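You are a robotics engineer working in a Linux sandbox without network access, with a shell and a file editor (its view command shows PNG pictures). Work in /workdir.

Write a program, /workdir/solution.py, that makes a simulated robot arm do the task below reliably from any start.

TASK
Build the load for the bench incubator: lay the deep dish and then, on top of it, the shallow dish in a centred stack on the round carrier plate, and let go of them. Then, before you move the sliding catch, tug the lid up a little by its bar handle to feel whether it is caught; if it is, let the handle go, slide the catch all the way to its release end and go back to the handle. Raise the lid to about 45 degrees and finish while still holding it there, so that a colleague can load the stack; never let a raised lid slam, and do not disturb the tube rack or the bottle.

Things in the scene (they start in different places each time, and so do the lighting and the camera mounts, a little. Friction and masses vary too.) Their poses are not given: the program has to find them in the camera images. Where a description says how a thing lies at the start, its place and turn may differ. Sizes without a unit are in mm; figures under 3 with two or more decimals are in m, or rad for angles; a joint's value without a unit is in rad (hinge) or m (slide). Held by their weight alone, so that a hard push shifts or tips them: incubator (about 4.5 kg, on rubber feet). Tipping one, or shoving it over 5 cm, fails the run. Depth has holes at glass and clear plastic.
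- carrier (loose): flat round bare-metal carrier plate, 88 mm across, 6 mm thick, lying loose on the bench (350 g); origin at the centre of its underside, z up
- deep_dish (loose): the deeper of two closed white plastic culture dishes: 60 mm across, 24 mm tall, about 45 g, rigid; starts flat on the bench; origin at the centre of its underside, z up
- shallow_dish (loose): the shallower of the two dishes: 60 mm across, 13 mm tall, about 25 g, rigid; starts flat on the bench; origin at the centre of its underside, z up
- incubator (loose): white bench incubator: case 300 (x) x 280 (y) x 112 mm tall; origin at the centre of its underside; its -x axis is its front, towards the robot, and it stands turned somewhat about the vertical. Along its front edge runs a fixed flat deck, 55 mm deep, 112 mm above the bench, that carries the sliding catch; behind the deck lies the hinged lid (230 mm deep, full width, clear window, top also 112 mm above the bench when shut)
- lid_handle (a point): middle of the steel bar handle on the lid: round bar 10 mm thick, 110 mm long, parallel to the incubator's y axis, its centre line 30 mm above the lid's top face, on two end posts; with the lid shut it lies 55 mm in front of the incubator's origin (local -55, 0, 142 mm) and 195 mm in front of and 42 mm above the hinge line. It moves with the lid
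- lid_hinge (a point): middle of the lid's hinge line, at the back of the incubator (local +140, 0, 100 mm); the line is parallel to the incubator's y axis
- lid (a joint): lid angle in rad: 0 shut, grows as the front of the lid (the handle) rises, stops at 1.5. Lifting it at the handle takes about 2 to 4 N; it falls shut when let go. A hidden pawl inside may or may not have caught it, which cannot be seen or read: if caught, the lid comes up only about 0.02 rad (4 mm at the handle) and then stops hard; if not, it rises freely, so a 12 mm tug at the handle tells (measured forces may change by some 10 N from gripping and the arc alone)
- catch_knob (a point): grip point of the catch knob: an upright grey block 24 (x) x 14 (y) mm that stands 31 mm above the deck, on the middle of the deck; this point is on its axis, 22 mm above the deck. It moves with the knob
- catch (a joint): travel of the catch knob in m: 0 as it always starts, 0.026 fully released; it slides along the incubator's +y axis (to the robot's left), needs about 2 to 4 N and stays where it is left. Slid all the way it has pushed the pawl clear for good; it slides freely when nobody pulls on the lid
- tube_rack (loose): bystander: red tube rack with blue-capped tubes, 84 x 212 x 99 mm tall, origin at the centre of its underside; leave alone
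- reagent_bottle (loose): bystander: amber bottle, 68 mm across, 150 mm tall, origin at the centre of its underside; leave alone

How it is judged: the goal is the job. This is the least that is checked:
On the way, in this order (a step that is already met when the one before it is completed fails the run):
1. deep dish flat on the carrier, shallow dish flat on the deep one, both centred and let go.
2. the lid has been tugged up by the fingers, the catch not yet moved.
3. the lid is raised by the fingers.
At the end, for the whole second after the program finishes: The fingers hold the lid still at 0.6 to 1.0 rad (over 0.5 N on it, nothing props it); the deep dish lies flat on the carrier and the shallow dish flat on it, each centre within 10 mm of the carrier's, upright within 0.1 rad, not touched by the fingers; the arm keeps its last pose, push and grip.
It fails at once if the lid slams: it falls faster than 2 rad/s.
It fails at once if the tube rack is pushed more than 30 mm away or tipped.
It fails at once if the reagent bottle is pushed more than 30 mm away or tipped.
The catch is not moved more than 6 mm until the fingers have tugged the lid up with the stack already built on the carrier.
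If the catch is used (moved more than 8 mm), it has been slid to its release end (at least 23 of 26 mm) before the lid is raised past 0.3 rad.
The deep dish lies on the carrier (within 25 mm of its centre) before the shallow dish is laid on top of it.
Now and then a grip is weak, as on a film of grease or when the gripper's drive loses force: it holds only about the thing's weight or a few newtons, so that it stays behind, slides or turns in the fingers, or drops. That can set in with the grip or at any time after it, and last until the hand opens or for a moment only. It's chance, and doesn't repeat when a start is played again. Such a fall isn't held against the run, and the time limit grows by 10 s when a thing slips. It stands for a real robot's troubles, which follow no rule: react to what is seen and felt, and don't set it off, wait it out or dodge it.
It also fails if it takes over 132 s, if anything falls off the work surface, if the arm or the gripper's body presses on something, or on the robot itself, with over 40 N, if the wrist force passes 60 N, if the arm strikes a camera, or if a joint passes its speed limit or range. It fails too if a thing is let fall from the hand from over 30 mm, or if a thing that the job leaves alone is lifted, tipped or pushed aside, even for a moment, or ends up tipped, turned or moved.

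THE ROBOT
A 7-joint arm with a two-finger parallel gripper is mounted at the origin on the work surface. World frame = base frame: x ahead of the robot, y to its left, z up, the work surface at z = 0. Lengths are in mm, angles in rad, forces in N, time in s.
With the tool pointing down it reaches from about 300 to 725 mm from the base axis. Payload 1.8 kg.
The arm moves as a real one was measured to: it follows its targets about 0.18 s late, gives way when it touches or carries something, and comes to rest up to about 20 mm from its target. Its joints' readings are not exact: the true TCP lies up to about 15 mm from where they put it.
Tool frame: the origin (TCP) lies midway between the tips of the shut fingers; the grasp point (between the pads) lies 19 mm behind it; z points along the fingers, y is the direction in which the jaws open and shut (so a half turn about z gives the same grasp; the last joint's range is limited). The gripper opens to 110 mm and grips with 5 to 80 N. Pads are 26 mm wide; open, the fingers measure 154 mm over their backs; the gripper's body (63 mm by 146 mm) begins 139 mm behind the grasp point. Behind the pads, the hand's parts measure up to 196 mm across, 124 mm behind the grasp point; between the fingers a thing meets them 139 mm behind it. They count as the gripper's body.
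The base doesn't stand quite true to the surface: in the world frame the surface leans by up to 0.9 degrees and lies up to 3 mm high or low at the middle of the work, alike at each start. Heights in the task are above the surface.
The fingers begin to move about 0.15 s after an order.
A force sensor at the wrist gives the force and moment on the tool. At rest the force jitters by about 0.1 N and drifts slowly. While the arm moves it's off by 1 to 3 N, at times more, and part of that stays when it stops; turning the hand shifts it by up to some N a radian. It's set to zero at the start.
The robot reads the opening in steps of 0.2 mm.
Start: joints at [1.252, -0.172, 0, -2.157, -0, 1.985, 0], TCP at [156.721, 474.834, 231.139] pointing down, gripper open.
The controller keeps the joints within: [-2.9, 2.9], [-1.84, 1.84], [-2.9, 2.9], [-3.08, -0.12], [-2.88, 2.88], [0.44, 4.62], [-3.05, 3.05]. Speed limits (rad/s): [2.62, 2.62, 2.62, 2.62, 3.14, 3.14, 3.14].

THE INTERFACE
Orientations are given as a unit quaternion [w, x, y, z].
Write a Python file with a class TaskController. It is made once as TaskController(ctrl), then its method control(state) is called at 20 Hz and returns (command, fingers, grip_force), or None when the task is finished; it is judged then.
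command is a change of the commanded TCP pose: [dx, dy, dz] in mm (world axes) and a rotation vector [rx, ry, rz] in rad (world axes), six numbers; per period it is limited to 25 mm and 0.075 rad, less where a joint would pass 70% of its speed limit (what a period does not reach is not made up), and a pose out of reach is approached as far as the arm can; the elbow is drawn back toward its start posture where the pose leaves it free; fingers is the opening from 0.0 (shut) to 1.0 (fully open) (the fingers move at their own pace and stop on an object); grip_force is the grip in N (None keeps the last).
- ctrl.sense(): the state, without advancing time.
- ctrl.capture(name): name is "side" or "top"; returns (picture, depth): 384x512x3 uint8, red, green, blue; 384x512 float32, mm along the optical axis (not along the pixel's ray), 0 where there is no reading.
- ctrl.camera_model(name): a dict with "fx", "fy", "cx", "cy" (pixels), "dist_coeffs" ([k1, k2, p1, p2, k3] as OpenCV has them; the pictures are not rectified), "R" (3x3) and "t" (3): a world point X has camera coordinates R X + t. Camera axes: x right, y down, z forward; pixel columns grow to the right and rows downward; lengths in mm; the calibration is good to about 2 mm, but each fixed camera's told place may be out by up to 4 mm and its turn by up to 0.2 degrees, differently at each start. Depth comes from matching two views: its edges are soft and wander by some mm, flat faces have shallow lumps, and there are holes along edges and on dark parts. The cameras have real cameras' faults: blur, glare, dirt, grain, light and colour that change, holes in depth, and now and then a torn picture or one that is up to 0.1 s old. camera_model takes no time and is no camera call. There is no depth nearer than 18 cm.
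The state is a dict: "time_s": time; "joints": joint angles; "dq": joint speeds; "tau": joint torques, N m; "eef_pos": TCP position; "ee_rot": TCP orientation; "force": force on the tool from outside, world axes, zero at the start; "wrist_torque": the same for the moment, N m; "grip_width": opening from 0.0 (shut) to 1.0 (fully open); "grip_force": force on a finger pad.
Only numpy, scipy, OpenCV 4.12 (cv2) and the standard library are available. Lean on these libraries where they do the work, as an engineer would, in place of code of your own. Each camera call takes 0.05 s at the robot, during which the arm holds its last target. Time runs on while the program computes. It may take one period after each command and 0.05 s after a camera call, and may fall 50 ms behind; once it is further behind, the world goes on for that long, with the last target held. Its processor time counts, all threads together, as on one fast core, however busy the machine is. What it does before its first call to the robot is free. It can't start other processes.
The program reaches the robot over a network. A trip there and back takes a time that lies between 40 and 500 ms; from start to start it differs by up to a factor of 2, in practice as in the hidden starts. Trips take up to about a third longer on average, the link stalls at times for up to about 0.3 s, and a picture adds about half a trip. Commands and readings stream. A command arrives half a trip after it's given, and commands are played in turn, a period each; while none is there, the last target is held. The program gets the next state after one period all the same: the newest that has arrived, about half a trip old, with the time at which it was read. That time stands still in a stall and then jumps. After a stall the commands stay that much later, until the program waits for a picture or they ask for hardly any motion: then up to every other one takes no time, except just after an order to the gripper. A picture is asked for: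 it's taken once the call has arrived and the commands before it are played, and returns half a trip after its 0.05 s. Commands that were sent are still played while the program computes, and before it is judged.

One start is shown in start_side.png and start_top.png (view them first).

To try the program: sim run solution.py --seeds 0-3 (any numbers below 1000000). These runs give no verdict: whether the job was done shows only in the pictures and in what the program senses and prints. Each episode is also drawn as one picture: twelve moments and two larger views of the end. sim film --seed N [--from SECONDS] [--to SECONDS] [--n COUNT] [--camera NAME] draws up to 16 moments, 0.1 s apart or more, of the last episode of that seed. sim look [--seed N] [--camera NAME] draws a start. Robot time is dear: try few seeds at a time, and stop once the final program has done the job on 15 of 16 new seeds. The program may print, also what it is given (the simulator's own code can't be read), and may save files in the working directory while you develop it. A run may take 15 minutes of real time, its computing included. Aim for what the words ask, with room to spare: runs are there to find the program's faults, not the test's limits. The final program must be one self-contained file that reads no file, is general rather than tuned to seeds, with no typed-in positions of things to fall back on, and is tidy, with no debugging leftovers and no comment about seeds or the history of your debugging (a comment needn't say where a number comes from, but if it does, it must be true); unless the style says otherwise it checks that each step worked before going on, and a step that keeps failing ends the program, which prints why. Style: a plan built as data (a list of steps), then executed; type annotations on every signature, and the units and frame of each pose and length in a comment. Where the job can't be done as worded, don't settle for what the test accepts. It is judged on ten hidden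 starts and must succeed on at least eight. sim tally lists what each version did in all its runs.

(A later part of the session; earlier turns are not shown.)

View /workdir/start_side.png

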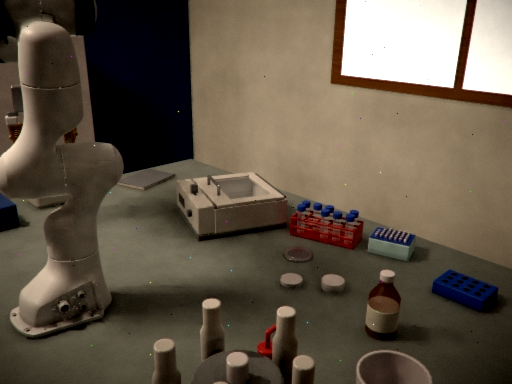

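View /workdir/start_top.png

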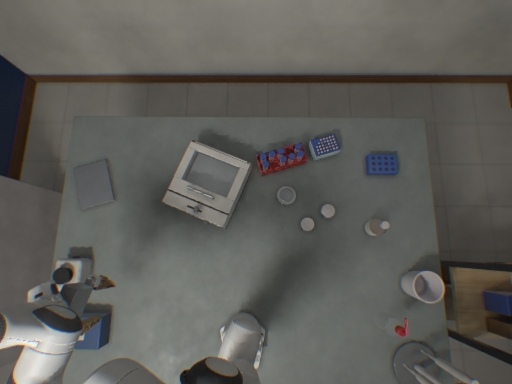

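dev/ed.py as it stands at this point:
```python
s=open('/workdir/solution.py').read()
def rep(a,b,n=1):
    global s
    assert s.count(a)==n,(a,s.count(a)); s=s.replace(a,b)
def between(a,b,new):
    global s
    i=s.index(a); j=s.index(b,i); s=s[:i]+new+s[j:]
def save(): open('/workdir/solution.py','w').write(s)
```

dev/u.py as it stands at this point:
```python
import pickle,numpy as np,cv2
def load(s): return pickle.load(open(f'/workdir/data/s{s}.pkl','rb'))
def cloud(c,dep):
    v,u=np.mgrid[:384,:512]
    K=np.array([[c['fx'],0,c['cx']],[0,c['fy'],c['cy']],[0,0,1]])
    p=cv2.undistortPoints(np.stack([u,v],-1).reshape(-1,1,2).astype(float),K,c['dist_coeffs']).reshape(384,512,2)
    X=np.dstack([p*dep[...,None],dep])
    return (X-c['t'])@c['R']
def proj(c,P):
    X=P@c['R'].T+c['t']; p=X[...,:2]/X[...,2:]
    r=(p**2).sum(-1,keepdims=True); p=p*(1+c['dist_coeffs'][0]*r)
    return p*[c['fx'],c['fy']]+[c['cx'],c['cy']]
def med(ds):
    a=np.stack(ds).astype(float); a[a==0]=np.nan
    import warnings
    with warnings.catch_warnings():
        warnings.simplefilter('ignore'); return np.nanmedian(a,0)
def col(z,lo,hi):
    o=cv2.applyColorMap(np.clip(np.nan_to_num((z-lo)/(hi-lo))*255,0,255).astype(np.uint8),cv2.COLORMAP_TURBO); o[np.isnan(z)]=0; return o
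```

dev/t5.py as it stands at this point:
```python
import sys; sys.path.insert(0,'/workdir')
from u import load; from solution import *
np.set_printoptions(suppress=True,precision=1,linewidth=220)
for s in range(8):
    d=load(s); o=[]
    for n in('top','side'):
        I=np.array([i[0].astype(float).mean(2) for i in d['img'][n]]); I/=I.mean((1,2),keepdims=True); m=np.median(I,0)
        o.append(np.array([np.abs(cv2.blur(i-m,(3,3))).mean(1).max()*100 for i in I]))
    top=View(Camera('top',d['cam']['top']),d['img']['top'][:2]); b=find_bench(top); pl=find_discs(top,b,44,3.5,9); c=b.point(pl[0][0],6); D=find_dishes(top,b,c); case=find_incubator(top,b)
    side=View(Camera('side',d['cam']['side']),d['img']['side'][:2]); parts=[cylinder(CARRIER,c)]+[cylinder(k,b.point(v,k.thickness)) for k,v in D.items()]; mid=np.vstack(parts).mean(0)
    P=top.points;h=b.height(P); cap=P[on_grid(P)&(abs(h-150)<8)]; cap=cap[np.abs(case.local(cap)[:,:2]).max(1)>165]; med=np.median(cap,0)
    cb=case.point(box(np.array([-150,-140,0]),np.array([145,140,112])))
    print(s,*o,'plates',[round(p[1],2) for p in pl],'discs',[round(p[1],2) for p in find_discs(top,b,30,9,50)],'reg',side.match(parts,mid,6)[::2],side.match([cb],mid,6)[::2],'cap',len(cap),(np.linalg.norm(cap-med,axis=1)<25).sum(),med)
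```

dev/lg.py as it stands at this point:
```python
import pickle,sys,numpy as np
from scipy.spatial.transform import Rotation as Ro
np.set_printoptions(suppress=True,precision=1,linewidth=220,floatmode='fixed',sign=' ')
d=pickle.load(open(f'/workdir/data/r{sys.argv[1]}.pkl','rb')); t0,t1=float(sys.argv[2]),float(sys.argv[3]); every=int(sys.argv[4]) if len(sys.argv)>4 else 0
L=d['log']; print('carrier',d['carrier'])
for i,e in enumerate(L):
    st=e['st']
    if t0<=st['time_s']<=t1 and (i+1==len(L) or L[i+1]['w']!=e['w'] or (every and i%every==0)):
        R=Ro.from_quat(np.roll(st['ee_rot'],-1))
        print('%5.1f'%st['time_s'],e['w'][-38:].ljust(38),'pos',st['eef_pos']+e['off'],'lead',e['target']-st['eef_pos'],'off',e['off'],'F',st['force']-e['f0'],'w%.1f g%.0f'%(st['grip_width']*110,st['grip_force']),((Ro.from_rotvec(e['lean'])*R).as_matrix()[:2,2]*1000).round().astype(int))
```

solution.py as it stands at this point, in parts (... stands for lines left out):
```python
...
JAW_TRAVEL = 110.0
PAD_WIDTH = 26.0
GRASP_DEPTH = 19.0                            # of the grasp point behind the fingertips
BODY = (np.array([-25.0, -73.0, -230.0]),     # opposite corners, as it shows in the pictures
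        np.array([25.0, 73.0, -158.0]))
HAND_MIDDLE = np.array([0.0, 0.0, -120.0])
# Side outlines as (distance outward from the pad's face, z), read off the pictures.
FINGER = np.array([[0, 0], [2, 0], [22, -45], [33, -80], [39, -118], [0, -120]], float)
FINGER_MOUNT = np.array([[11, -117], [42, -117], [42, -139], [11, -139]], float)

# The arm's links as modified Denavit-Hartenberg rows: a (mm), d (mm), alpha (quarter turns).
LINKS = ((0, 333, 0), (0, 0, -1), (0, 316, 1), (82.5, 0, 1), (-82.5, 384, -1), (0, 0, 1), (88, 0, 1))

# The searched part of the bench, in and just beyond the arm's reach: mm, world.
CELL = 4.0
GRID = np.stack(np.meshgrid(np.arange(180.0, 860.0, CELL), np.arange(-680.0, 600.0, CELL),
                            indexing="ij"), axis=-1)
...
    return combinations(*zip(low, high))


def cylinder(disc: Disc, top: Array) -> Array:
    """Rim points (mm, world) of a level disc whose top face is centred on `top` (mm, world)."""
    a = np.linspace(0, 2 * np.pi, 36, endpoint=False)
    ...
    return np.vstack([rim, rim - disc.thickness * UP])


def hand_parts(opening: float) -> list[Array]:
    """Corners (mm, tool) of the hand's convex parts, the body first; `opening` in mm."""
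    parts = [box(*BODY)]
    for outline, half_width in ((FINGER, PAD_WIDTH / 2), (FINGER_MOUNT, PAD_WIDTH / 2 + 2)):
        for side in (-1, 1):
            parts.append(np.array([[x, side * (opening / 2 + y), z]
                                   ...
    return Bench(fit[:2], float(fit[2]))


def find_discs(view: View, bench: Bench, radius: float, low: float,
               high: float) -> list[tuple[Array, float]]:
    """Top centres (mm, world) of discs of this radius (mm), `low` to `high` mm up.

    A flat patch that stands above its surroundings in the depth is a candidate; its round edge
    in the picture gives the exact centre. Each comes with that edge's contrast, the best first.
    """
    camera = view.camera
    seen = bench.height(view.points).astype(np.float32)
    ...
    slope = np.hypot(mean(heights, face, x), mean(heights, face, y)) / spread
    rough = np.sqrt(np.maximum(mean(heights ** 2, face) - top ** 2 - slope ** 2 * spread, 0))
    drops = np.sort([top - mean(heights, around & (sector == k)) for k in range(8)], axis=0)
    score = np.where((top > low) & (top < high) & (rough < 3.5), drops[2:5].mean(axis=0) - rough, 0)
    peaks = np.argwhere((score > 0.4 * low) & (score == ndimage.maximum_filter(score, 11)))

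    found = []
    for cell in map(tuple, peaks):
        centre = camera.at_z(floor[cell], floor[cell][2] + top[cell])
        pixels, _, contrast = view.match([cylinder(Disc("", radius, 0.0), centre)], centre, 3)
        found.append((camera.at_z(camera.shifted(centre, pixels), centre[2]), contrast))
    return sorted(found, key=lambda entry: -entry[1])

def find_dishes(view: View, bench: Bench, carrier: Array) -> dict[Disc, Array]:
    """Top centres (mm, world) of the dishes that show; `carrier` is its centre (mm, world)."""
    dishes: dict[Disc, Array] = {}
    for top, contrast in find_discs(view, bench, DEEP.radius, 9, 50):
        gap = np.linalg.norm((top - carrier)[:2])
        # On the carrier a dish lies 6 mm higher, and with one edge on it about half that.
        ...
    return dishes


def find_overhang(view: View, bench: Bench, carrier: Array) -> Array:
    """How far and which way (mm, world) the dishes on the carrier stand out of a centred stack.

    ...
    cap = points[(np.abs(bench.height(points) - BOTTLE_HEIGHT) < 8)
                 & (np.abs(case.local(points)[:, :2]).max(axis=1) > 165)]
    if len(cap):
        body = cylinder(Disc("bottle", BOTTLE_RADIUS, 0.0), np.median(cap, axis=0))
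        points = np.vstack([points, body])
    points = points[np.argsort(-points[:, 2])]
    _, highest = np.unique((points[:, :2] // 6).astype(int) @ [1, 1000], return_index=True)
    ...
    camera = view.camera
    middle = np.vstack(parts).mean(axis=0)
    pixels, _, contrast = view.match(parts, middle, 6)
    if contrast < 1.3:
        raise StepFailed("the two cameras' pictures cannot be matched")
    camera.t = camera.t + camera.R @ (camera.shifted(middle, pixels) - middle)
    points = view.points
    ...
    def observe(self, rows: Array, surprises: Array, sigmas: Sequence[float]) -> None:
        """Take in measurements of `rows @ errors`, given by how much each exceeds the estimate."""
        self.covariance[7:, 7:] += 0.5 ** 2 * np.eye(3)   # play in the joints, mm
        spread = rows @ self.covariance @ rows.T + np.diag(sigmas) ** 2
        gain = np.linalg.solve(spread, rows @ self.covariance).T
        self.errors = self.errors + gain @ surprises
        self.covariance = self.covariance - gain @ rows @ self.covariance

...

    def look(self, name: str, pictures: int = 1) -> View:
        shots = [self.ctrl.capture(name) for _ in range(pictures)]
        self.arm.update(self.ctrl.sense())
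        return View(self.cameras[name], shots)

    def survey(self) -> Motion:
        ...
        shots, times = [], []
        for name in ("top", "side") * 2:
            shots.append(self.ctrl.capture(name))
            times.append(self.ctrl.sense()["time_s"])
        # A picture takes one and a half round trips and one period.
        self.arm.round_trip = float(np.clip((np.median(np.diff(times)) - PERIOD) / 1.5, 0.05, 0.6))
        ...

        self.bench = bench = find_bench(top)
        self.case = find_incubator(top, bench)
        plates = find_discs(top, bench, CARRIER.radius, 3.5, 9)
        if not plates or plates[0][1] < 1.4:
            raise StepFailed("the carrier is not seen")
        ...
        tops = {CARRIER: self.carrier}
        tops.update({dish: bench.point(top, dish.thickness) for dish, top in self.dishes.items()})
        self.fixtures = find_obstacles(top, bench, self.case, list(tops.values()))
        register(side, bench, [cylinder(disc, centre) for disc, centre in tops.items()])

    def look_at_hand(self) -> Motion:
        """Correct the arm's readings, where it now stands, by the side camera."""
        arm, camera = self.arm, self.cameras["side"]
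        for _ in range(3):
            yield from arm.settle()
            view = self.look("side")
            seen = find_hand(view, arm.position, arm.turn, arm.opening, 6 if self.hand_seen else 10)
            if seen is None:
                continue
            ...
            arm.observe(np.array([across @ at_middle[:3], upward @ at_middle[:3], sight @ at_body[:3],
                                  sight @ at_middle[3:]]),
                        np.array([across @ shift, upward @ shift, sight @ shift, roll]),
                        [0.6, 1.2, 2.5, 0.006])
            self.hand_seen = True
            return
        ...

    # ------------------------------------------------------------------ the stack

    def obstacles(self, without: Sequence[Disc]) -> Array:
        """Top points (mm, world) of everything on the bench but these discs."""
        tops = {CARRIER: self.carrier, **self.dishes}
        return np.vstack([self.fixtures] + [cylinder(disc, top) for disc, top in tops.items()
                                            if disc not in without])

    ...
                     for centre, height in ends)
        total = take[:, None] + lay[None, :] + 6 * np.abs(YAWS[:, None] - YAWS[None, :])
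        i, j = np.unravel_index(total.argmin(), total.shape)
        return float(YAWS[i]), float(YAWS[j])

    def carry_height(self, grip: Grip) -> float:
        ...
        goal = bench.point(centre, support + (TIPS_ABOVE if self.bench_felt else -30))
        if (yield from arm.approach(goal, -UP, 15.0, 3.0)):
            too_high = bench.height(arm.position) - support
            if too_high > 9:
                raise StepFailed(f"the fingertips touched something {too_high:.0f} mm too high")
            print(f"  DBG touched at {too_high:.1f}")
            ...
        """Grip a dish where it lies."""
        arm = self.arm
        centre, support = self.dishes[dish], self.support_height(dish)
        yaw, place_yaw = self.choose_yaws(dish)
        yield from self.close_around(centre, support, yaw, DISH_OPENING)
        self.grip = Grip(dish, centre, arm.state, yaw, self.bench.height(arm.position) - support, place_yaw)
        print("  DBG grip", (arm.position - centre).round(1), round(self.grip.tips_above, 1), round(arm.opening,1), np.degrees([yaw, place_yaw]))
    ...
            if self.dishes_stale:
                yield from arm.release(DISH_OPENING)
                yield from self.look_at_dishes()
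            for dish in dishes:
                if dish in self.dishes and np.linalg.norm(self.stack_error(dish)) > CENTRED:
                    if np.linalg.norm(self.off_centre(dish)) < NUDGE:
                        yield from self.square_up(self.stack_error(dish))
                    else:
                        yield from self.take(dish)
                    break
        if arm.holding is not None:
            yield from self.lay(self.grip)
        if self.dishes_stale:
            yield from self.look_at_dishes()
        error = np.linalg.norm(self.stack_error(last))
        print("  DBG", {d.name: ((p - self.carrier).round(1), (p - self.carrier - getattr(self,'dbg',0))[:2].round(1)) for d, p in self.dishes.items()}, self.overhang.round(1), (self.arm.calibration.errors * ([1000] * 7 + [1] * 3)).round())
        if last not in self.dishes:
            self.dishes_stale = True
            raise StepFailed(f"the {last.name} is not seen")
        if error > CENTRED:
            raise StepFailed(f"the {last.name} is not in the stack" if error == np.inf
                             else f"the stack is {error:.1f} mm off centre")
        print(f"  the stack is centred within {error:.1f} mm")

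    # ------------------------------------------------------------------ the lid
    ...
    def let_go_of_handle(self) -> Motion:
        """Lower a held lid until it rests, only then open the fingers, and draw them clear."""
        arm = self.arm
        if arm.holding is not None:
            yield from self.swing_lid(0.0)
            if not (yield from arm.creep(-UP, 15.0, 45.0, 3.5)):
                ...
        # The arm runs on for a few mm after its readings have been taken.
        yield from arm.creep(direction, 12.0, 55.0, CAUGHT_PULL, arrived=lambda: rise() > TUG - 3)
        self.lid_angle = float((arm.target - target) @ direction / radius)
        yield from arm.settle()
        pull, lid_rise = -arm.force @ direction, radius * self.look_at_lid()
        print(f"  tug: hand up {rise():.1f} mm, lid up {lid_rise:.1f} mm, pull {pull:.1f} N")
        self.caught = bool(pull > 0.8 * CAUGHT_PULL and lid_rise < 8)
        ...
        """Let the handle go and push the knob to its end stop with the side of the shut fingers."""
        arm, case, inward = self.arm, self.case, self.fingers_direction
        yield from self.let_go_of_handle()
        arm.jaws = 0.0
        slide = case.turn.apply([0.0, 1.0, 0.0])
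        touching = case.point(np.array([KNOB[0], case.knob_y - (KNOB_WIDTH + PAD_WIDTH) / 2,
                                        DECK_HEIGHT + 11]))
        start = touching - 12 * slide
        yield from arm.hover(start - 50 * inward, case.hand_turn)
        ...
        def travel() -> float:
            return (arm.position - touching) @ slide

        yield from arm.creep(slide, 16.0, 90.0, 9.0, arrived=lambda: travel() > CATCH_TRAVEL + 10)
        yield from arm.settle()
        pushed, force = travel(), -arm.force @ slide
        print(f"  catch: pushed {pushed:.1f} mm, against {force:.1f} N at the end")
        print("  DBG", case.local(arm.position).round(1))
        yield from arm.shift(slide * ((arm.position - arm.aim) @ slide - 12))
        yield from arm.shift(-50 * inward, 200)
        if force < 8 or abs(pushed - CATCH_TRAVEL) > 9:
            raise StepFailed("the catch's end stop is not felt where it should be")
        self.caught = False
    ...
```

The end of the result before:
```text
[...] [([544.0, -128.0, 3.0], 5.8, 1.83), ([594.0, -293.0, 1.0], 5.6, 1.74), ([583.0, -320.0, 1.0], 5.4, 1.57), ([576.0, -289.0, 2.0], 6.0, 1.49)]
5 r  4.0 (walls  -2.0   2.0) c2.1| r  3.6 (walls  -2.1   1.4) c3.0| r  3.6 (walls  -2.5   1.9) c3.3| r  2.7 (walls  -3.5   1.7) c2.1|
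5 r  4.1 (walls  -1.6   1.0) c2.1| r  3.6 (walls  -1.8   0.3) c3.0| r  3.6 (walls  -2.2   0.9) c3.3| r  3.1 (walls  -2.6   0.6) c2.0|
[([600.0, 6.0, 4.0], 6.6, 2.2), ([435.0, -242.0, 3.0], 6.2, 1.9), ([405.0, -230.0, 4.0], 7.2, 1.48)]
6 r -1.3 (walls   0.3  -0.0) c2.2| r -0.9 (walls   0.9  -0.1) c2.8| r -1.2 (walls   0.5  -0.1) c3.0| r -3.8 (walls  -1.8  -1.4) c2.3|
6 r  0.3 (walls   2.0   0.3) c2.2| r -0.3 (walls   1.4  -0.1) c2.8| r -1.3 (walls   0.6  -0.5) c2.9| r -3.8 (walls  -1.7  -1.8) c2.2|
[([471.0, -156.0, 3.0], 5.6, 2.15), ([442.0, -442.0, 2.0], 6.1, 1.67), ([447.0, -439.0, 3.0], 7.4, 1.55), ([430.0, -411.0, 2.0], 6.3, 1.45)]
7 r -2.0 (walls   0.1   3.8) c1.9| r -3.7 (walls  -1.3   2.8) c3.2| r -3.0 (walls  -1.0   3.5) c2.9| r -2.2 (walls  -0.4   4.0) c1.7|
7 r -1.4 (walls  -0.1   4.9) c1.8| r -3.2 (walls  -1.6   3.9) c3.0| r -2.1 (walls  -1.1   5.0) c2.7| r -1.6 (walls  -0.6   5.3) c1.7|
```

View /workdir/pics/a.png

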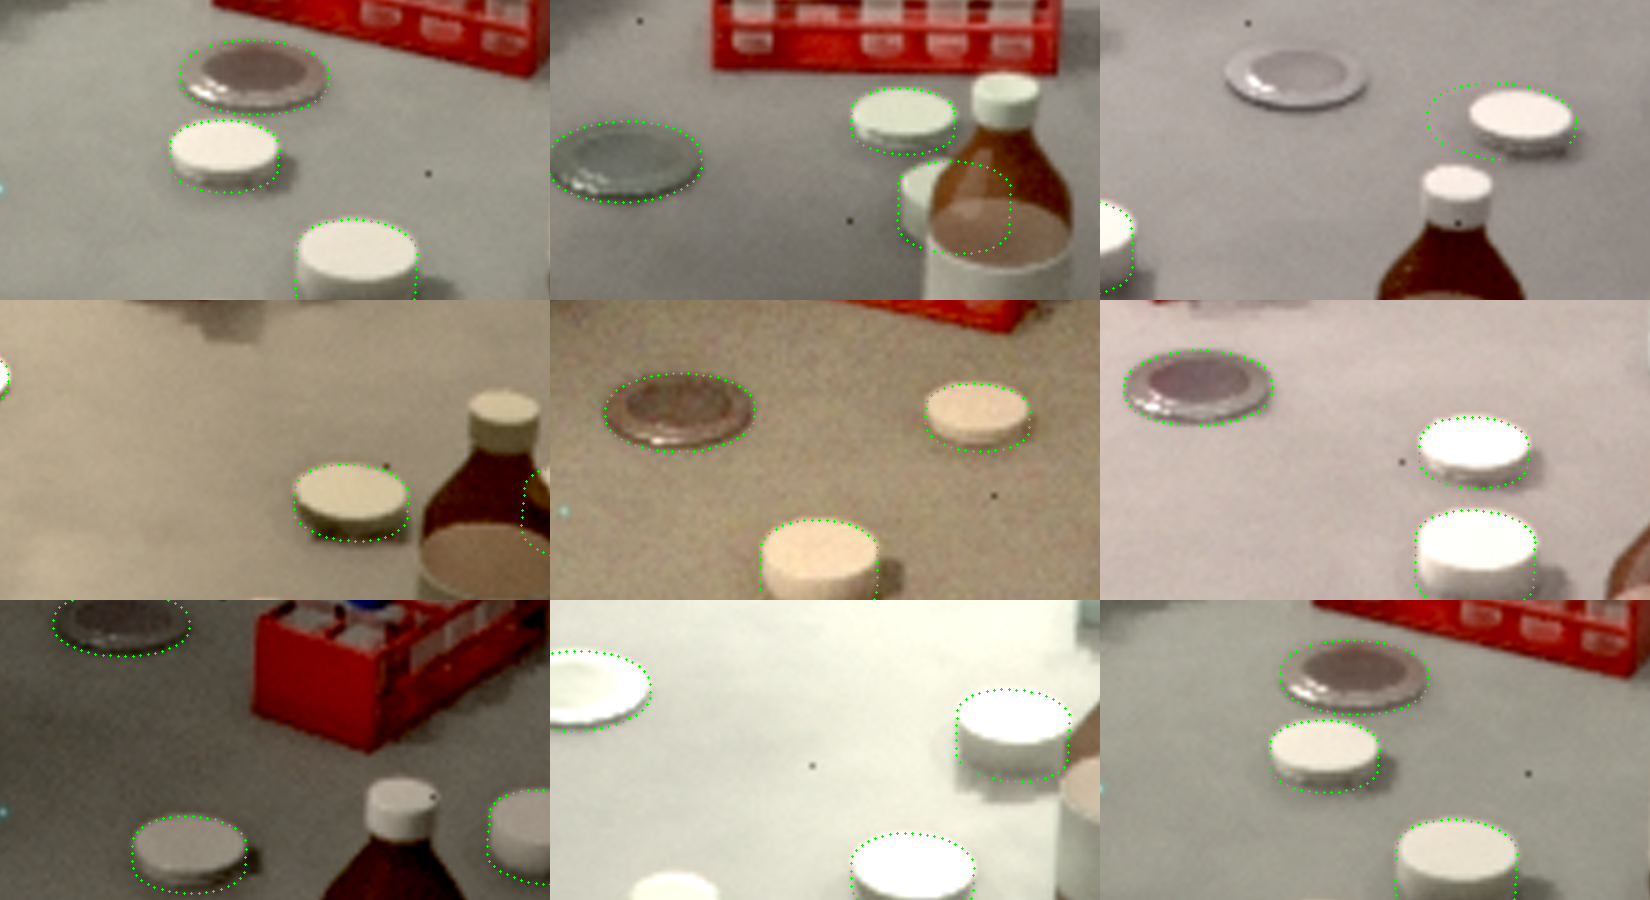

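```bash
cd /workdir; cat > dev/e3.py <<'E'
from ed import *
import ed,re
rep("low: float,\n               high: float) -> list","low: float, high: float,\n               max_slope: float) -> list")
rep("""    score = np.where((top > low) & (top < high) & (rough < 3.5), drops""","""    flat = (rough < 3.5) & (slope < max_slope)
    score = np.where(flat & (top > low) & (top < high), drops""")
rep("""    A flat patch that stands above its surroundings in the depth is a candidate; its round edge
    in the picture gives the exact centre. Each comes with that edge's contrast, the best first.
""","""    A flat patch, no steeper than `max_slope`, that stands above its surroundings in the depth is a
    candidate; its round edge in the picture gives the exact centre. Each comes with that edge's
    contrast, the best first.
""")
rep("find_discs(top, bench, CARRIER.radius, 3.5, 9)","find_discs(top, bench, CARRIER.radius, 3.0, 9.0, 0.08)")
between("    dishes: dict[Disc, Array] = {}\n    for top, contrast","def find_overhang",'''    deep, shallow = [], []
    for top, contrast in find_discs(view, bench, DEEP.radius, 9.0, 50.0, 0.6):
        gap = np.linalg.norm((top - carrier)[:2])
        # On the carrier a dish lies 6 mm higher, and with one edge on it about half that.
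        tall = bench.height(top) - np.interp(gap, [42, 46, 72, 76], [6, 4, 3, 0])
        if gap < CARRIER.radius and tall > 30.5:    # white on white, so its edge may be faint
            shallow.append(top)
        elif tall < 30.5 and contrast > (1.3 if gap < 70 else 1.7):
            (deep if tall > 18.5 else shallow).append(top)
    if len(deep) == 2 and not shallow:              # the shallow one leans on the deep one
        deep.sort(key=lambda top: np.linalg.norm((top - carrier)[:2]))
        shallow.append(deep.pop())
    return {dish: tops[0] for dish, tops in ((DEEP, deep), (SHALLOW, shallow)) if tops}


''')
between("def cylinder(","def hand_parts",'''def rim(centre: Array, radius: float) -> Array:
    """Points (mm, world) on a level circle about `centre` (mm, world); `radius` in mm."""
    angles = np.linspace(0, 2 * np.pi, 36, endpoint=False)
    return centre + radius * np.column_stack([np.cos(angles), np.sin(angles), np.zeros_like(angles)])


''')
rep('cylinder(Disc("", radius, 0.0), centre)','rim(centre, radius)')
rep('''        body = cylinder(Disc("bottle", BOTTLE_RADIUS, 0.0), np.median(cap, axis=0))
        points = np.vstack([points, body])''','''        points = np.vstack([points, rim(np.median(cap, axis=0), BOTTLE_RADIUS)])''')
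rep("[cylinder(disc, centre) for disc, centre in tops.items()]","[rim(centre, disc.radius) for disc, centre in tops.items()]")
rep("[cylinder(disc, top) for disc","[rim(top, disc.radius) for disc")
rep("    if contrast < 1.3:\n        raise StepFailed(\"the two","    if contrast < 1.4:\n        raise StepFailed(\"the two")
rep("-73.0, -230.0]","-73.0, -228.0]")
rep("[11, -139]], float)\n","[11, -139]], float)\nFINGER_SLIDE = np.array([[7, -139], [35, -139], [35, -158], [7, -158]], float)\n")
rep("((FINGER, PAD_WIDTH / 2), (FINGER_MOUNT, PAD_WIDTH / 2 + 2))","((FINGER, PAD_WIDTH / 2), (FINGER_MOUNT, 15.0), (FINGER_SLIDE, 11.0))")
rep('''        spread = rows @ self.covariance @ rows.T + np.diag(sigmas) ** 2
''','''        spread = rows @ self.covariance @ rows.T + np.diag(sigmas) ** 2
        spread += np.diag(np.maximum((surprises / 4) ** 2 - np.diag(spread), 0))   # outliers count less
''')
rep("[0.6, 1.2, 2.5, 0.006]","[0.6, 2.0, 2.5, 0.006]")
rep("            if too_high > 9:","            if too_high > (9 if self.bench_felt else 14):")
rep('''            times.append(self.ctrl.sense()["time_s"])''','''            self.arm.update(self.ctrl.sense())
            times.append(self.arm.time)''')
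rep('''        return float(YAWS[i]), float(YAWS[j])''','''        if max(take[i], lay[j]) >= 25:
            raise StepFailed(f"there is no room for the fingers around the {dish.name}")
        return float(YAWS[i]), float(YAWS[j])''')
rep('''        yaw, place_yaw = self.choose_yaws(dish)
''','''        if not REACH[0] < np.hypot(centre[0], centre[1]) < REACH[1]:
            raise StepFailed(f"the {dish.name} is out of reach")
        yaw, place_yaw = self.choose_yaws(dish)
''')
rep('''
# The searched part''','''REACH = (280.0, 740.0)                        # mm from the base's axis, with the tool pointing down

# The searched part''')
rep('''        arm.jaws = 0.0
        slide =''','''        slide =''')
rep('''        yield from arm.settle()
        arm.zero_force()
        if (yield from arm.approach(start''','''        arm.jaws = 0.0
        yield from arm.settle()
        arm.zero_force()
        if (yield from arm.approach(start''')
rep("travel() > CATCH_TRAVEL + 10)","travel() > CATCH_TRAVEL + 20)")
rep('''        if force < 8 or abs(pushed - CATCH_TRAVEL) > 9:''','''        # Sliding takes 2 to 4 N, so this force is the end stop's; the fingers give a few mm under it.
        if force < 8 or not -8 < pushed - CATCH_TRAVEL < 18:''')
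rep("yield from arm.shift(-50 * inward, 200)","yield from arm.shift(-56 * inward, 200)")
between("            for dish in dishes:\n                if dish in self.dishes and","        if arm.holding is not None:\n            yield from self.lay",'''            for dish in dishes:
                if dish in self.dishes and np.linalg.norm(self.stack_error(dish)) > self.tolerance:
                    if np.linalg.norm(self.off_centre(dish)) < NUDGE:
                        yield from self.square_up(self.stack_error(dish))
                    elif dish == DEEP or DEEP in self.dishes or self.support_height(dish) > DEEP.thickness:
                        yield from self.take(dish)
                    break
''')
rep('''        if last not in self.dishes:
            self.dishes_stale = True
            raise StepFailed(f"the {last.name} is not seen")
        if error > CENTRED:
            raise StepFailed(f"the {last.name} is not in the stack" if error == np.inf
                             else f"the stack is {error:.1f} mm off centre")
''','''        if error == np.inf:
            self.dishes_stale = len(self.dishes) < 2
            raise StepFailed(f"the {last.name} is not seen in the stack")
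        if error > self.tolerance:
            raise StepFailed(f"the stack is {error:.1f} mm off centre")
''')
rep('''    def obstacles(self''','''    @property
    def tolerance(self) -> float:
        """How far off centre (mm) a dish may stay; more once the time left is needed for the lid."""
        return CENTRED if self.arm.time < 62 else 1.5 * CENTRED

    def obstacles(self''')
save()
E
cd dev; python3 e3.py; cat > t5.py <<'E'
import sys,glob,pickle; sys.path.insert(0,'/workdir')
from u import load; from solution import *
def go(name,cam,sh):
    top=View(Camera('top',cam),sh); b=find_bench(top); pl=find_discs(top,b,44,3,9,.08)
    print(name,[(p[:2].round().tolist(),round(k,2)) for p,k in pl],len(find_dishes(top,b,pl[0][0])))
for s in range(8):
  d=load(s)
  for sl in(slice(0,1),slice(1,2),slice(0,2),slice(2,4)): go(s,d['cam']['top'],d['img']['top'][sl])
E
python3 t5.py
cat > inject.py <<'E'

_lay=Job.lay
def lay(self,g):
    c=self.carrier; n=self.__dict__.setdefault('nl',[0]); n[0]+=1
    first=abs(self.cameras['top'].t[0]*1000)%2<1
    if n[0]==1: self.carrier=c+np.array([7.,6,0])
    if n[0]==2: self.carrier=c+np.array([-8.,7,0])
    try: yield from _lay(self,g)
    finally: self.carrier=c
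Job.lay=lay
E
python3 mk.py x; cd ..; sim run dev/logged.py --seeds 5-6
```

```text
0 [([570.0, -155.0], 2.12)] 2
0 [([570.0, -154.0], 2.06)] 2
0 [([570.0, -155.0], 2.05)] 2
0 [([570.0, -155.0], 2.05)] 2
1 [([497.0, -146.0], 2.29)] 2
1 [([497.0, -146.0], 2.28)] 2
1 [([497.0, -146.0], 2.29)] 2
1 [([497.0, -146.0], 2.26)] 2
2 [([625.0, -131.0], 1.95)] 2
2 [([624.0, -130.0], 1.9)] 2
2 [([624.0, -130.0], 1.96)] 2
2 [([624.0, -130.0], 1.93)] 2
3 [([441.0, -39.0], 2.04)] 2
3 [([441.0, -39.0], 2.03)] 2
3 [([441.0, -39.0], 2.02)] 2
3 [([441.0, -39.0], 2.09)] 2
4 [([481.0, -101.0], 2.05)] 2
4 [([481.0, -101.0], 2.05)] 2
4 [([481.0, -101.0], 2.03)] 2
4 [([481.0, -101.0], 2.07)] 2
5 [([545.0, -128.0], 1.83)] 2
5 [([544.0, -128.0], 1.82)] 2
5 [([545.0, -128.0], 1.82)] 2
5 [([545.0, -128.0], 1.83)] 2
6 [([600.0, 6.0], 2.19)] 2
6 [([600.0, 6.0], 2.18)] 2
6 [([600.0, 6.0], 2.18)] 2
6 [([600.0, 6.0], 2.15)] 2
7 [([471.0, -156.0], 2.14)] 2
7 [([471.0, -156.0], 2.15)] 2
7 [([471.0, -156.0], 2.14)] 2
7 [([471.0, -156.0], 2.14)] 2
seed 5: ran (120.39 s, 0.62 s of it while the program computed)
  peaks (forces smoothed over 0.04 s; joint_speed as a share of its limit): {'wrist_N': 13.8, 'joint_speed': 0.58}
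  printed:
      0.0 s  survey the bench
      2.0 s  lay the deep dish on the carrier
      DBG touched at 0.7
      DBG grip [  2.6  -1.9 -19. ] 4.4 57.5 [37.5 37.5]
      DBG lay [ 0.9 -0.8] 0.1 -2.0
      DBG {'deep dish': (array([ 9.1,  4.8, 23. ]), array([7.6, 5.8])), 'shallow dish': (array([  36.2, -174.5,    5.6]), array([  34.7, -173.4]))} [9.  3.8 0. ] [ 4.  4.  5. -5. 18. -6. -0. -1.  1.  1.]
     27.4 s  failed: the stack is 10.3 mm off centre
     27.4 s  lay the deep dish on the carrier
      DBG {'deep dish': (array([-0.4, -1.7, 23. ]), array([-0.5, -1.4])), 'shallow dish': (array([  36.2, -174.7,    5.2]), array([  36.1, -174.5]))} [0. 0. 0.] [ 3.  5.  4. -4. 20. -6. -1. -1.  2.  2.]
      the stack is centred within 1.7 mm
     42.1 s  lay the shallow dish on the deep one
      DBG grip [ 0.  -0.1 -6.9] 6.0 56.7 [37.5 37.5]
      DBG lay [-0.3 -0. ] -0.3 0.0
      DBG {'shallow dish': (array([-6.9,  7. , 36. ]), array([-7. ,  7.3]))} [-4.3  4.9  0. ] [ 4.  5.  3. -5. 24. -5. -1. -1.  1.  2.]
     62.8 s  failed: the stack is 9.8 mm off centre
     62.8 s  lay the shallow dish on the deep one
      DBG {'shallow dish': (array([-1.4, -0.5, 35.9]), array([-1.8, -1.3]))} [1.2 0.3 0. ] [ 5.  6.  3. -4. 21. -6. -1. -1.  1.  2.]
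      the stack is centred within 1.5 mm
     76.4 s  tug the lid
      DBG handle [1.1 0.4 1.6]
      DBG handle [-1.3  0.8 -0.7] [-6.8 -2.6  4.9]
      tug: hand up 6.2 mm, lid up 4.9 mm, pull 13.4 N
      the lid is caught
     88.4 s  release the catch
      catch: pushed 28.7 mm, against 12.4 N at the end
      DBG [-125.1   -4.8  122.4]
    102.5 s  raise the lid and hold it
      DBG handle [-0.9  1.3  1.1]
      DBG handle [-1.9  1.2  0.4] [-5.8 -1.8  4.5]
      tug: hand up 17.6 mm, lid up 17.1 mm, pull 3.0 N
      the lid is free
      holding the lid at 45 degrees
      DBG [-4.7 -1.3  2.2] 6.968325791855204 25.175356482504867
    118.8 s  done
    log 13195 rt 0.29
seed 6: ran (106.34 s, 0.58 s of it while the program computed)
  peaks (forces smoothed over 0.04 s; joint_speed as a share of its limit): {'wrist_N': 8.28, 'joint_speed': 0.58}
  printed:
      0.0 s  survey the bench
      2.7 s  lay the deep dish on the carrier
      DBG touched at 1.0
      DBG grip [  2.9  -1.5 -19.8] 4.4 57.5 [37.5 37.5]
      DBG lay [ 0.7 -0.5] 1.4 -2.0
      DBG {'deep dish': (array([ 7.1,  4.6, 24.3]), array([5.4, 5.5])), 'shallow dish': (array([-183. , -245.8,    7. ]), array([-184.6, -245. ]))} [6.1 4.  0. ] [-0.  6.  5. -4. 14. -7.  6.  1.  3.  2.]
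     31.9 s  failed: the stack is 8.4 mm off centre
     31.9 s  lay the deep dish on the carrier
      DBG {'deep dish': (array([-3. , -1.3, 24.9]), array([-3.8, -1.4])), 'shallow dish': (array([-182.8, -245.8,    6.7]), array([-183.7, -246. ]))} [-1.6  0.1  0. ] [-1.  7.  5. -3. 16. -6.  6.  1.  3.  2.]
      the stack is centred within 3.2 mm
     46.6 s  lay the shallow dish on the deep one
      DBG grip [ 1.4  1.4 -8.3] 5.1 57.0 [45. 45.]
      DBG lay [ 3.3 -0.6] 0.8 -1.9
      DBG {'shallow dish': (array([-6.5,  7.6, 37.6]), array([-10.1,   8.1]))} [-4.7  5.4  0. ] [-1.  9.  5.  0. 18. -7.  5. -0.  3.  2.]
     71.3 s  failed: the stack is 10.1 mm off centre
     71.3 s  lay the shallow dish on the deep one
      DBG {'shallow dish': (array([-0.8,  1. , 37.6]), array([-1.3,  0.2]))} [-1.4  0.8  0. ] [-1.  8.  5. -1. 19. -6.  5. -0.  2.  2.]
      the stack is centred within 1.3 mm
     85.7 s  tug the lid
      DBG handle [1.5 1.4 1.8]
      DBG handle [3.6 1.3 2.4] [ 0.  -0.3  0.9]
      tug: hand up 18.8 mm, lid up 19.6 mm, pull 2.8 N
      the lid is free
     98.0 s  raise the lid and hold it
      holding the lid at 42 degrees
      DBG [-3.8 -1.2 -0.1] 5.226244343891403 25.002646142893354
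    104.5 s  done
    log 88677 rt 0.43
seed 5 drawn, picture: /workdir/pics/film_18_5.png
seed 6 drawn, picture: /workdir/pics/film_18_6.png
2 run
```

View /workdir/pics/film_18_6.png

```bash
cd /workdir/dev; python3 lg.py 88677 14 32 | cut -c1-175; python3 lg.py 13195 82 92 6| cut -c1-175
```

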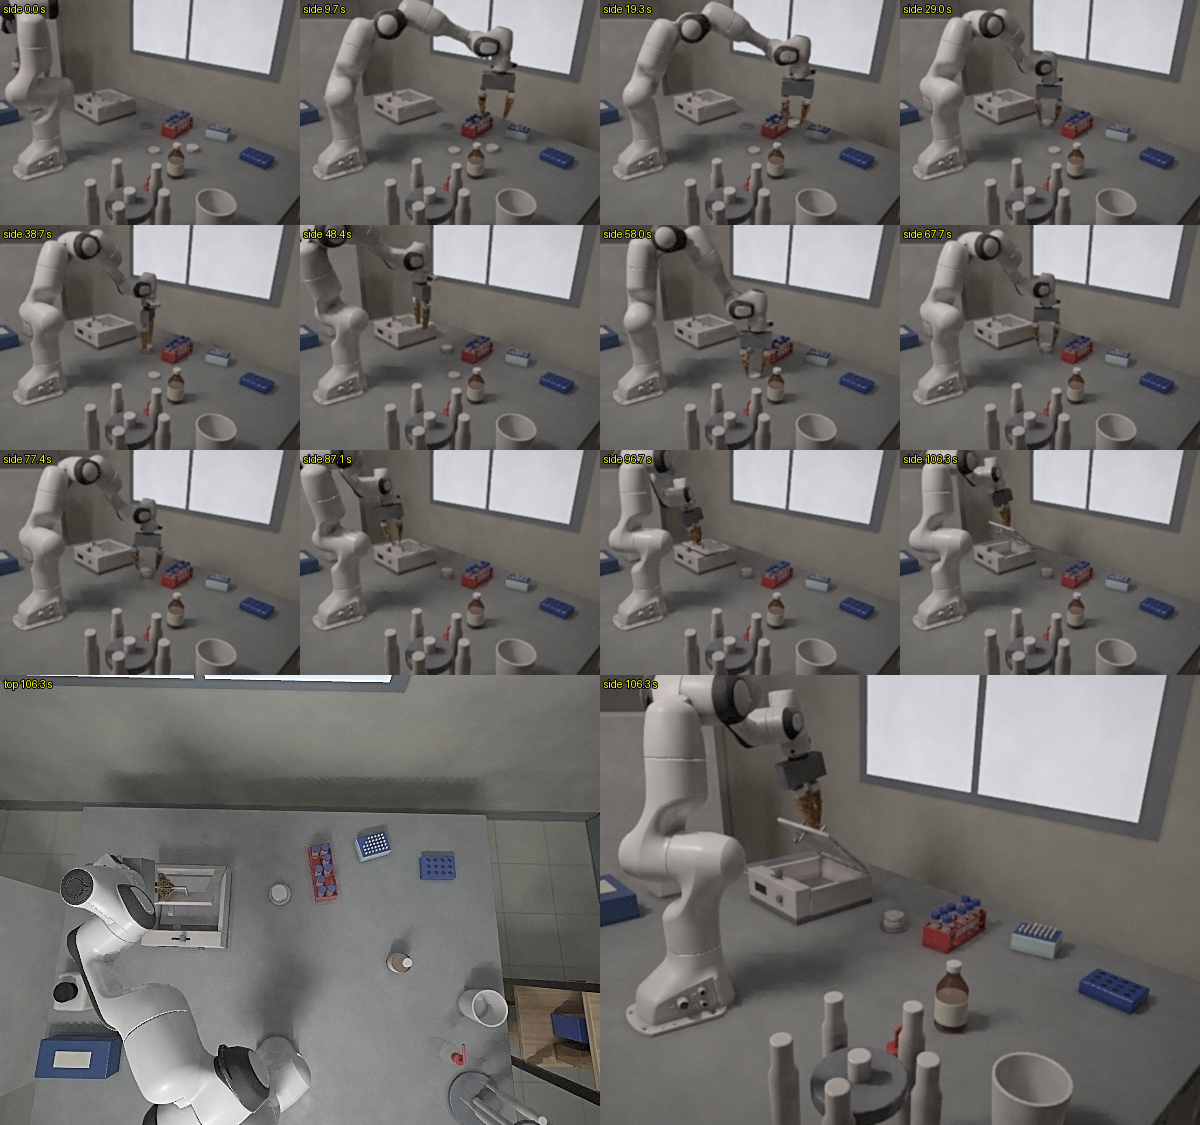

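```text
carrier [ 600.2    5.7    3.4]
 15.0 stack/take/close_around/approach/creep pos [ 568.1 -360.7   -3.5] lead [  2.0  -4.5 -14.2] off [-2.0 11.4 -4.3] F [-0.9  0.9  3.1] w88.1 g1 [-8 24]
 15.3 stack/take/close_around/shift/glide    pos [ 568.2 -360.7   -4.0] lead [ 2.0 -4.5 10.6] off [-2.0 11.4 -4.7] F [-1.0  0.9  3.4] w88.1 g2 [-8 24]
 15.9 tack/take/close_around/grasp/move_jaws pos [ 568.5 -360.9   -4.0] lead [ 1.7 -4.3 10.6] off [-2.0 11.4 -4.7] F [-1.8  1.1  3.6] w87.9 g2 [-7 22]
 16.7 stack/take/close_around/grasp/wait     pos [ 570.4 -361.5   -0.1] lead [-0.2 -3.6  6.7] off [-2.0 11.4 -4.7] F [ 0.3 -0.1 -0.0] w57.5 g15 [-2 20]
 18.1 stack/lay/lay/shift/glide              pos [ 573.1 -362.3   40.9] lead [-2.6 -2.9 91.0] off [-1.6 11.3 -4.8] F [ 0.6  0.5 -0.7] w57.5 g15 [  7  17]
 21.9 stack/lay/lay/hover/glide              pos [ 605.7   13.5  118.7] lead [  4.1  -2.4 -84.4] off [-6.5  8.3 -4.3] F [ 0.2  0.2  1.0] w57.5 g15 [-21  16]
 22.8 stack/lay/lay/look_at_hand/settle      pos [ 605.2   14.9   30.2] lead [ 3.8 -4.2  4.3] off [-7.3  8.0 -4.1] F [ 0.0  0.2 -0.9] w57.5 g15 [-25  15]
 26.8 stack/lay/lay/creep                    pos [ 609.4   12.5    9.2] lead [ 5.5  0.4 -5.5] off [-6.2  8.4 -4.1] F [-0.1  0.0  1.6] w57.5 g15 [-19   1]
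 27.0 stack/lay/lay/shift/glide              pos [ 609.6   12.4    9.0] lead [ 5.3  0.5  5.4] off [-6.2  8.4 -4.1] F [-0.3  0.0  1.8] w57.5 g15 [-19   0]
 27.2 stack/lay/lay/wait                     pos [ 609.8   12.3    8.7] lead [ 5.1  0.6  5.6] off [-6.2  8.4 -4.1] F [-0.5  0.0  2.6] w57.5 g15 [-18   0]
 27.6 stack/lay/lay/release/move_jaws        pos [ 610.0   12.3    8.7] lead [ 4.9  0.6  5.7] off [-6.2  8.4 -4.1] F [-0.5 -0.1  3.2] w57.5 g15 [-18  -1]
 28.1 stack/lay/lay/release/wait             pos [ 610.4   12.1    9.0] lead [ 4.5  0.7  5.3] off [-6.2  8.4 -4.1] F [-0.1 -0.1  0.5] w74.9 g0 [-17  -2]
 30.1 stack/look_at_dishes/glide             pos [ 563.7   79.0  180.3] lead [-204.6   98.5    9.0] off [-5.5  8.6 -4.1] F [ 1.4 -0.9 -0.9] w84.1 g0 [-32  -8]
 30.4 stack/look_at_dishes/wait              pos [ 482.3  144.1  187.7] lead [-123.9   32.1    2.0] off [-6.1  7.2 -3.7] F [-0.8  1.3  0.9] w84.1 g0 [-40 -10]
carrier [ 544.4 -127.9    3.4]
 82.2 tug_lid/grasp_handle/approach/settle   pos [ 494.7  235.2  126.4] lead [ 6.8  1.4  1.5] off [-8.9  4.3 -4.1] F [-0.0 -0.2  0.1] w38.1 g0 [ 223   36]
 82.3 tug_lid/grasp_handle/approach/creep    pos [ 494.7  235.3  126.4] lead [ 7.0  1.5 -0.1] off [-8.9  4.3 -4.1] F [ 0.2 -0.2  0.0] w38.1 g0 [ 224   36]
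 82.5 tug_lid/grasp_handle/approach/settle   pos [ 494.7  235.4  126.4] lead [ 7.0  1.4 -0.1] off [-8.9  4.3 -4.1] F [ 0.1 -0.1  0.2] w38.1 g0 [ 224   36]
 82.8 tug_lid/grasp_handle/approach/settle   pos [ 494.9  235.3  126.4] lead [ 6.9  1.4 -0.1] off [-8.9  4.2 -4.1] F [ 0.0  0.1  0.3] w38.1 g0 [ 224   36]
 82.9 tug_lid/grasp_handle/approach/settle   pos [ 495.0  235.4  126.3] lead [ 6.8  1.4  0.0] off [-8.9  4.2 -4.1] F [ 0.1  0.0  0.1] w38.1 g0 [ 224   36]
 83.1 tug_lid/grasp_handle/grasp/move_jaws   pos [ 495.0  235.4  125.5] lead [ 6.7  1.3  0.7] off [-8.9  4.2 -4.1] F [-0.1 -0.1  0.1] w38.1 g0 [ 224   36]
 83.4 tug_lid/grasp_handle/grasp/move_jaws   pos [ 495.1  235.4  125.5] lead [ 6.7  1.3  0.8] off [-8.9  4.2 -4.1] F [-0.1 -0.1 -0.0] w38.1 g0 [ 224   36]
 83.5 tug_lid/grasp_handle/grasp/move_jaws   pos [ 495.1  235.4  125.5] lead [ 6.7  1.3  0.8] off [-8.9  4.2 -4.1] F [ 0.0  0.1 -0.0] w37.1 g0 [ 224   36]
 83.7 tug_lid/grasp_handle/grasp/wait        pos [ 495.0  235.5  125.5] lead [ 6.7  1.3  0.8] off [-8.9  4.2 -4.1] F [-0.0  0.1 -0.0] w25.1 g0 [ 224   36]
 84.0 tug_lid/grasp_handle/grasp/wait        pos [ 492.7  235.5  123.8] lead [ 9.1  1.1  2.5] off [-8.9  4.2 -4.1] F [-6.9 -2.7  4.8] w7.0 g25 [ 220   34]
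 84.3 tug_lid/creep                          pos [ 492.7  235.6  123.8] lead [ 10.0   1.2   6.0] off [-8.9  4.2 -4.1] F [-6.5 -2.4  5.1] w7.0 g25 [ 220   34]
 84.6 tug_lid/creep                          pos [ 492.7  235.5  123.8] lead [ 10.8   1.3   9.5] off [-8.9  4.2 -4.1] F [-6.5 -2.5  4.9] w7.0 g25 [ 220   34]
 84.9 tug_lid/creep                          pos [ 492.6  235.5  123.8] lead [ 11.7   1.3  13.0] off [-8.9  4.2 -4.1] F [-5.9 -2.2  4.1] w7.0 g25 [ 220   35]
 85.2 tug_lid/creep                          pos [ 492.6  235.5  123.9] lead [ 12.6   1.4  16.4] off [-8.9  4.2 -4.1] F [-4.8 -1.7  2.1] w7.0 g25 [ 220   35]
 85.5 tug_lid/creep                          pos [ 492.6  235.5  124.0] lead [ 13.5   1.5  19.8] off [-8.9  4.2 -4.1] F [-3.5 -0.8 -1.2] w7.0 g25 [ 219   35]
 85.8 tug_lid/creep                          pos [ 492.8  235.5  124.6] lead [ 14.2   1.6  22.7] off [-8.9  4.2 -4.1] F [-2.8 -0.5 -3.3] w7.0 g25 [ 219   34]
 86.1 tug_lid/creep                          pos [ 493.1  235.5  126.1] lead [ 14.7   1.7  24.6] off [-8.9  4.2 -4.1] F [-3.2 -0.5 -2.4] w7.0 g25 [ 216   32]
 86.4 tug_lid/creep                          pos [ 493.5  235.5  128.1] lead [ 15.1   1.9  26.2] off [-9.0  4.3 -4.1] F [-3.7 -0.4 -2.6] w7.0 g25 [ 213   30]
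 86.8 tug_lid/creep                          pos [ 493.8  235.4  129.4] lead [ 15.7   2.0  28.3] off [-9.0  4.4 -4.1] F [-2.4  0.2 -6.3] w7.0 g25 [ 211   28]
 87.0 tug_lid/creep                          pos [ 493.8  235.4  129.6] lead [ 16.6   2.1  31.6] off [-9.0  4.4 -4.1] F [-0.8  1.3 -9.8] w7.0 g25 [ 211   28]
 87.1 tug_lid/creep                          pos [ 493.8  235.4  129.7] lead [ 16.7   2.1  32.1] off [-9.0  4.4 -4.1] F [ -0.5   1.2 -10.3] w7.0 g25 [ 211   28]
 87.3 tug_lid/settle                         pos [ 493.8  235.4  129.8] lead [ 16.7   2.2  32.0] off [-9.0  4.4 -4.1] F [  0.3   1.6 -12.8] w7.0 g25 [ 210   27]
 87.6 tug_lid/settle                         pos [ 493.8  235.3  129.9] lead [ 16.7   2.3  31.9] off [-9.0  4.4 -4.1] F [  0.2   1.8 -14.0] w7.0 g25 [ 207   25]
 87.7 tug_lid/settle                         pos [ 493.8  235.3  129.9] lead [ 16.7   2.3  31.9] off [-9.0  4.4 -4.1] F [  0.1   1.8 -13.9] w7.0 g25 [ 206   25]
 88.6 lease_catch/let_go_of_handle/swing_lid pos [ 493.8  235.3  129.9] lead [ 16.0   2.2  30.1] off [-9.0  4.4 -4.1] F [  0.1   1.9 -13.9] w7.0 g25 [ 206   24]
 88.9 lease_catch/let_go_of_handle/swing_lid pos [ 493.8  235.3  129.9] lead [ 12.7   1.9  21.6] off [-9.0  4.4 -4.1] F [  0.2   1.9 -13.9] w7.0 g25 [ 206   24]
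 89.2 lease_catch/let_go_of_handle/swing_lid pos [ 493.7  235.3  129.8] lead [ 9.0  1.6  9.8] off [-9.0  4.4 -4.1] F [ -0.3   1.3 -11.5] w7.0 g25 [ 206   24]
 89.5 lease_catch/let_go_of_handle/swing_lid pos [ 493.7  235.3  129.6] lead [ 6.5  1.5  0.3] off [-9.0  4.4 -4.1] F [-1.0  0.5 -8.0] w7.0 g25 [ 205   24]
 89.7 lease_catch/let_go_of_handle/swing_lid pos [ 493.5  235.3  129.2] lead [ 6.0  1.4 -2.2] off [-9.0  4.4 -4.1] F [-1.3 -0.3 -2.7] w7.0 g25 [ 205   24]
 89.8 release_catch/let_go_of_handle/creep   pos [ 493.3  235.3  128.5] lead [ 6.2  1.4 -2.3] off [-9.0  4.4 -4.1] F [-0.9  0.0 -2.5] w7.0 g25 [ 206   25]
 90.1 release_catch/let_go_of_handle/creep   pos [ 492.3  235.3  124.2] lead [ 7.2  1.2 -2.4] off [-9.0  4.2 -4.1] F [-0.2  0.1 -3.2] w7.0 g25 [ 211   30]
 90.4 release_catch/let_go_of_handle/creep   pos [ 492.3  235.3  123.9] lead [ 7.2  1.2 -6.6] off [-9.0  4.2 -4.1] F [-3.7 -1.2  3.2] w7.0 g25 [ 212   29]
 90.7 ase_catch/let_go_of_handle/shift/glide pos [ 492.4  235.3  123.7] lead [ 7.2  1.2  3.6] off [-9.0  4.2 -4.1] F [-5.5 -2.1  6.9] w7.0 g25 [ 213   29]
 90.7 tch/let_go_of_handle/release/move_jaws pos [ 492.4  235.3  123.7] lead [ 7.2  1.2  3.6] off [-9.0  4.2 -4.1] F [-5.9 -2.2  7.8] w7.0 g25 [ 213   28]
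 90.9 tch/let_go_of_handle/release/move_jaws pos [ 492.4  235.3  123.7] lead [ 7.2  1.2  3.7] off [-9.0  4.2 -4.1] F [-6.5 -2.3  8.7] w7.0 g25 [ 214   28]
 91.1 tch/let_go_of_handle/release/move_jaws pos [ 492.4  235.3  123.8] lead [ 7.1  1.2  3.5] off [-9.0  4.2 -4.1] F [-5.1 -2.2  5.1] w7.0 g25 [ 215   28]
 91.3 se_catch/let_go_of_handle/release/wait pos [ 493.1  235.4  124.2] lead [ 6.5  1.0  3.1] off [-8.9  4.2 -4.1] F [-0.4 -0.1 -0.7] w12.7 g0 [ 216   29]
 91.5 se_catch/let_go_of_handle/release/wait pos [ 495.5  236.3  125.4] lead [ 4.1  0.2  1.9] off [-8.9  4.2 -4.1] F [ 0.1  0.0 -0.4] w28.9 g0 [ 223   33]
 91.5 se_catch/let_go_of_handle/release/wait pos [ 495.5  236.3  125.4] lead [ 4.1  0.2  1.9] off [-8.9  4.2 -4.1] F [ 0.1  0.0 -0.4] w28.9 g0 [ 223   33]
 91.9 ase_catch/let_go_of_handle/shift/glide pos [ 495.6  236.3  125.5] lead [-2.9 -0.9 29.8] off [-8.9  4.2 -4.1] F [-0.0  0.1 -0.4] w38.1 g0 [ 223   33]
```

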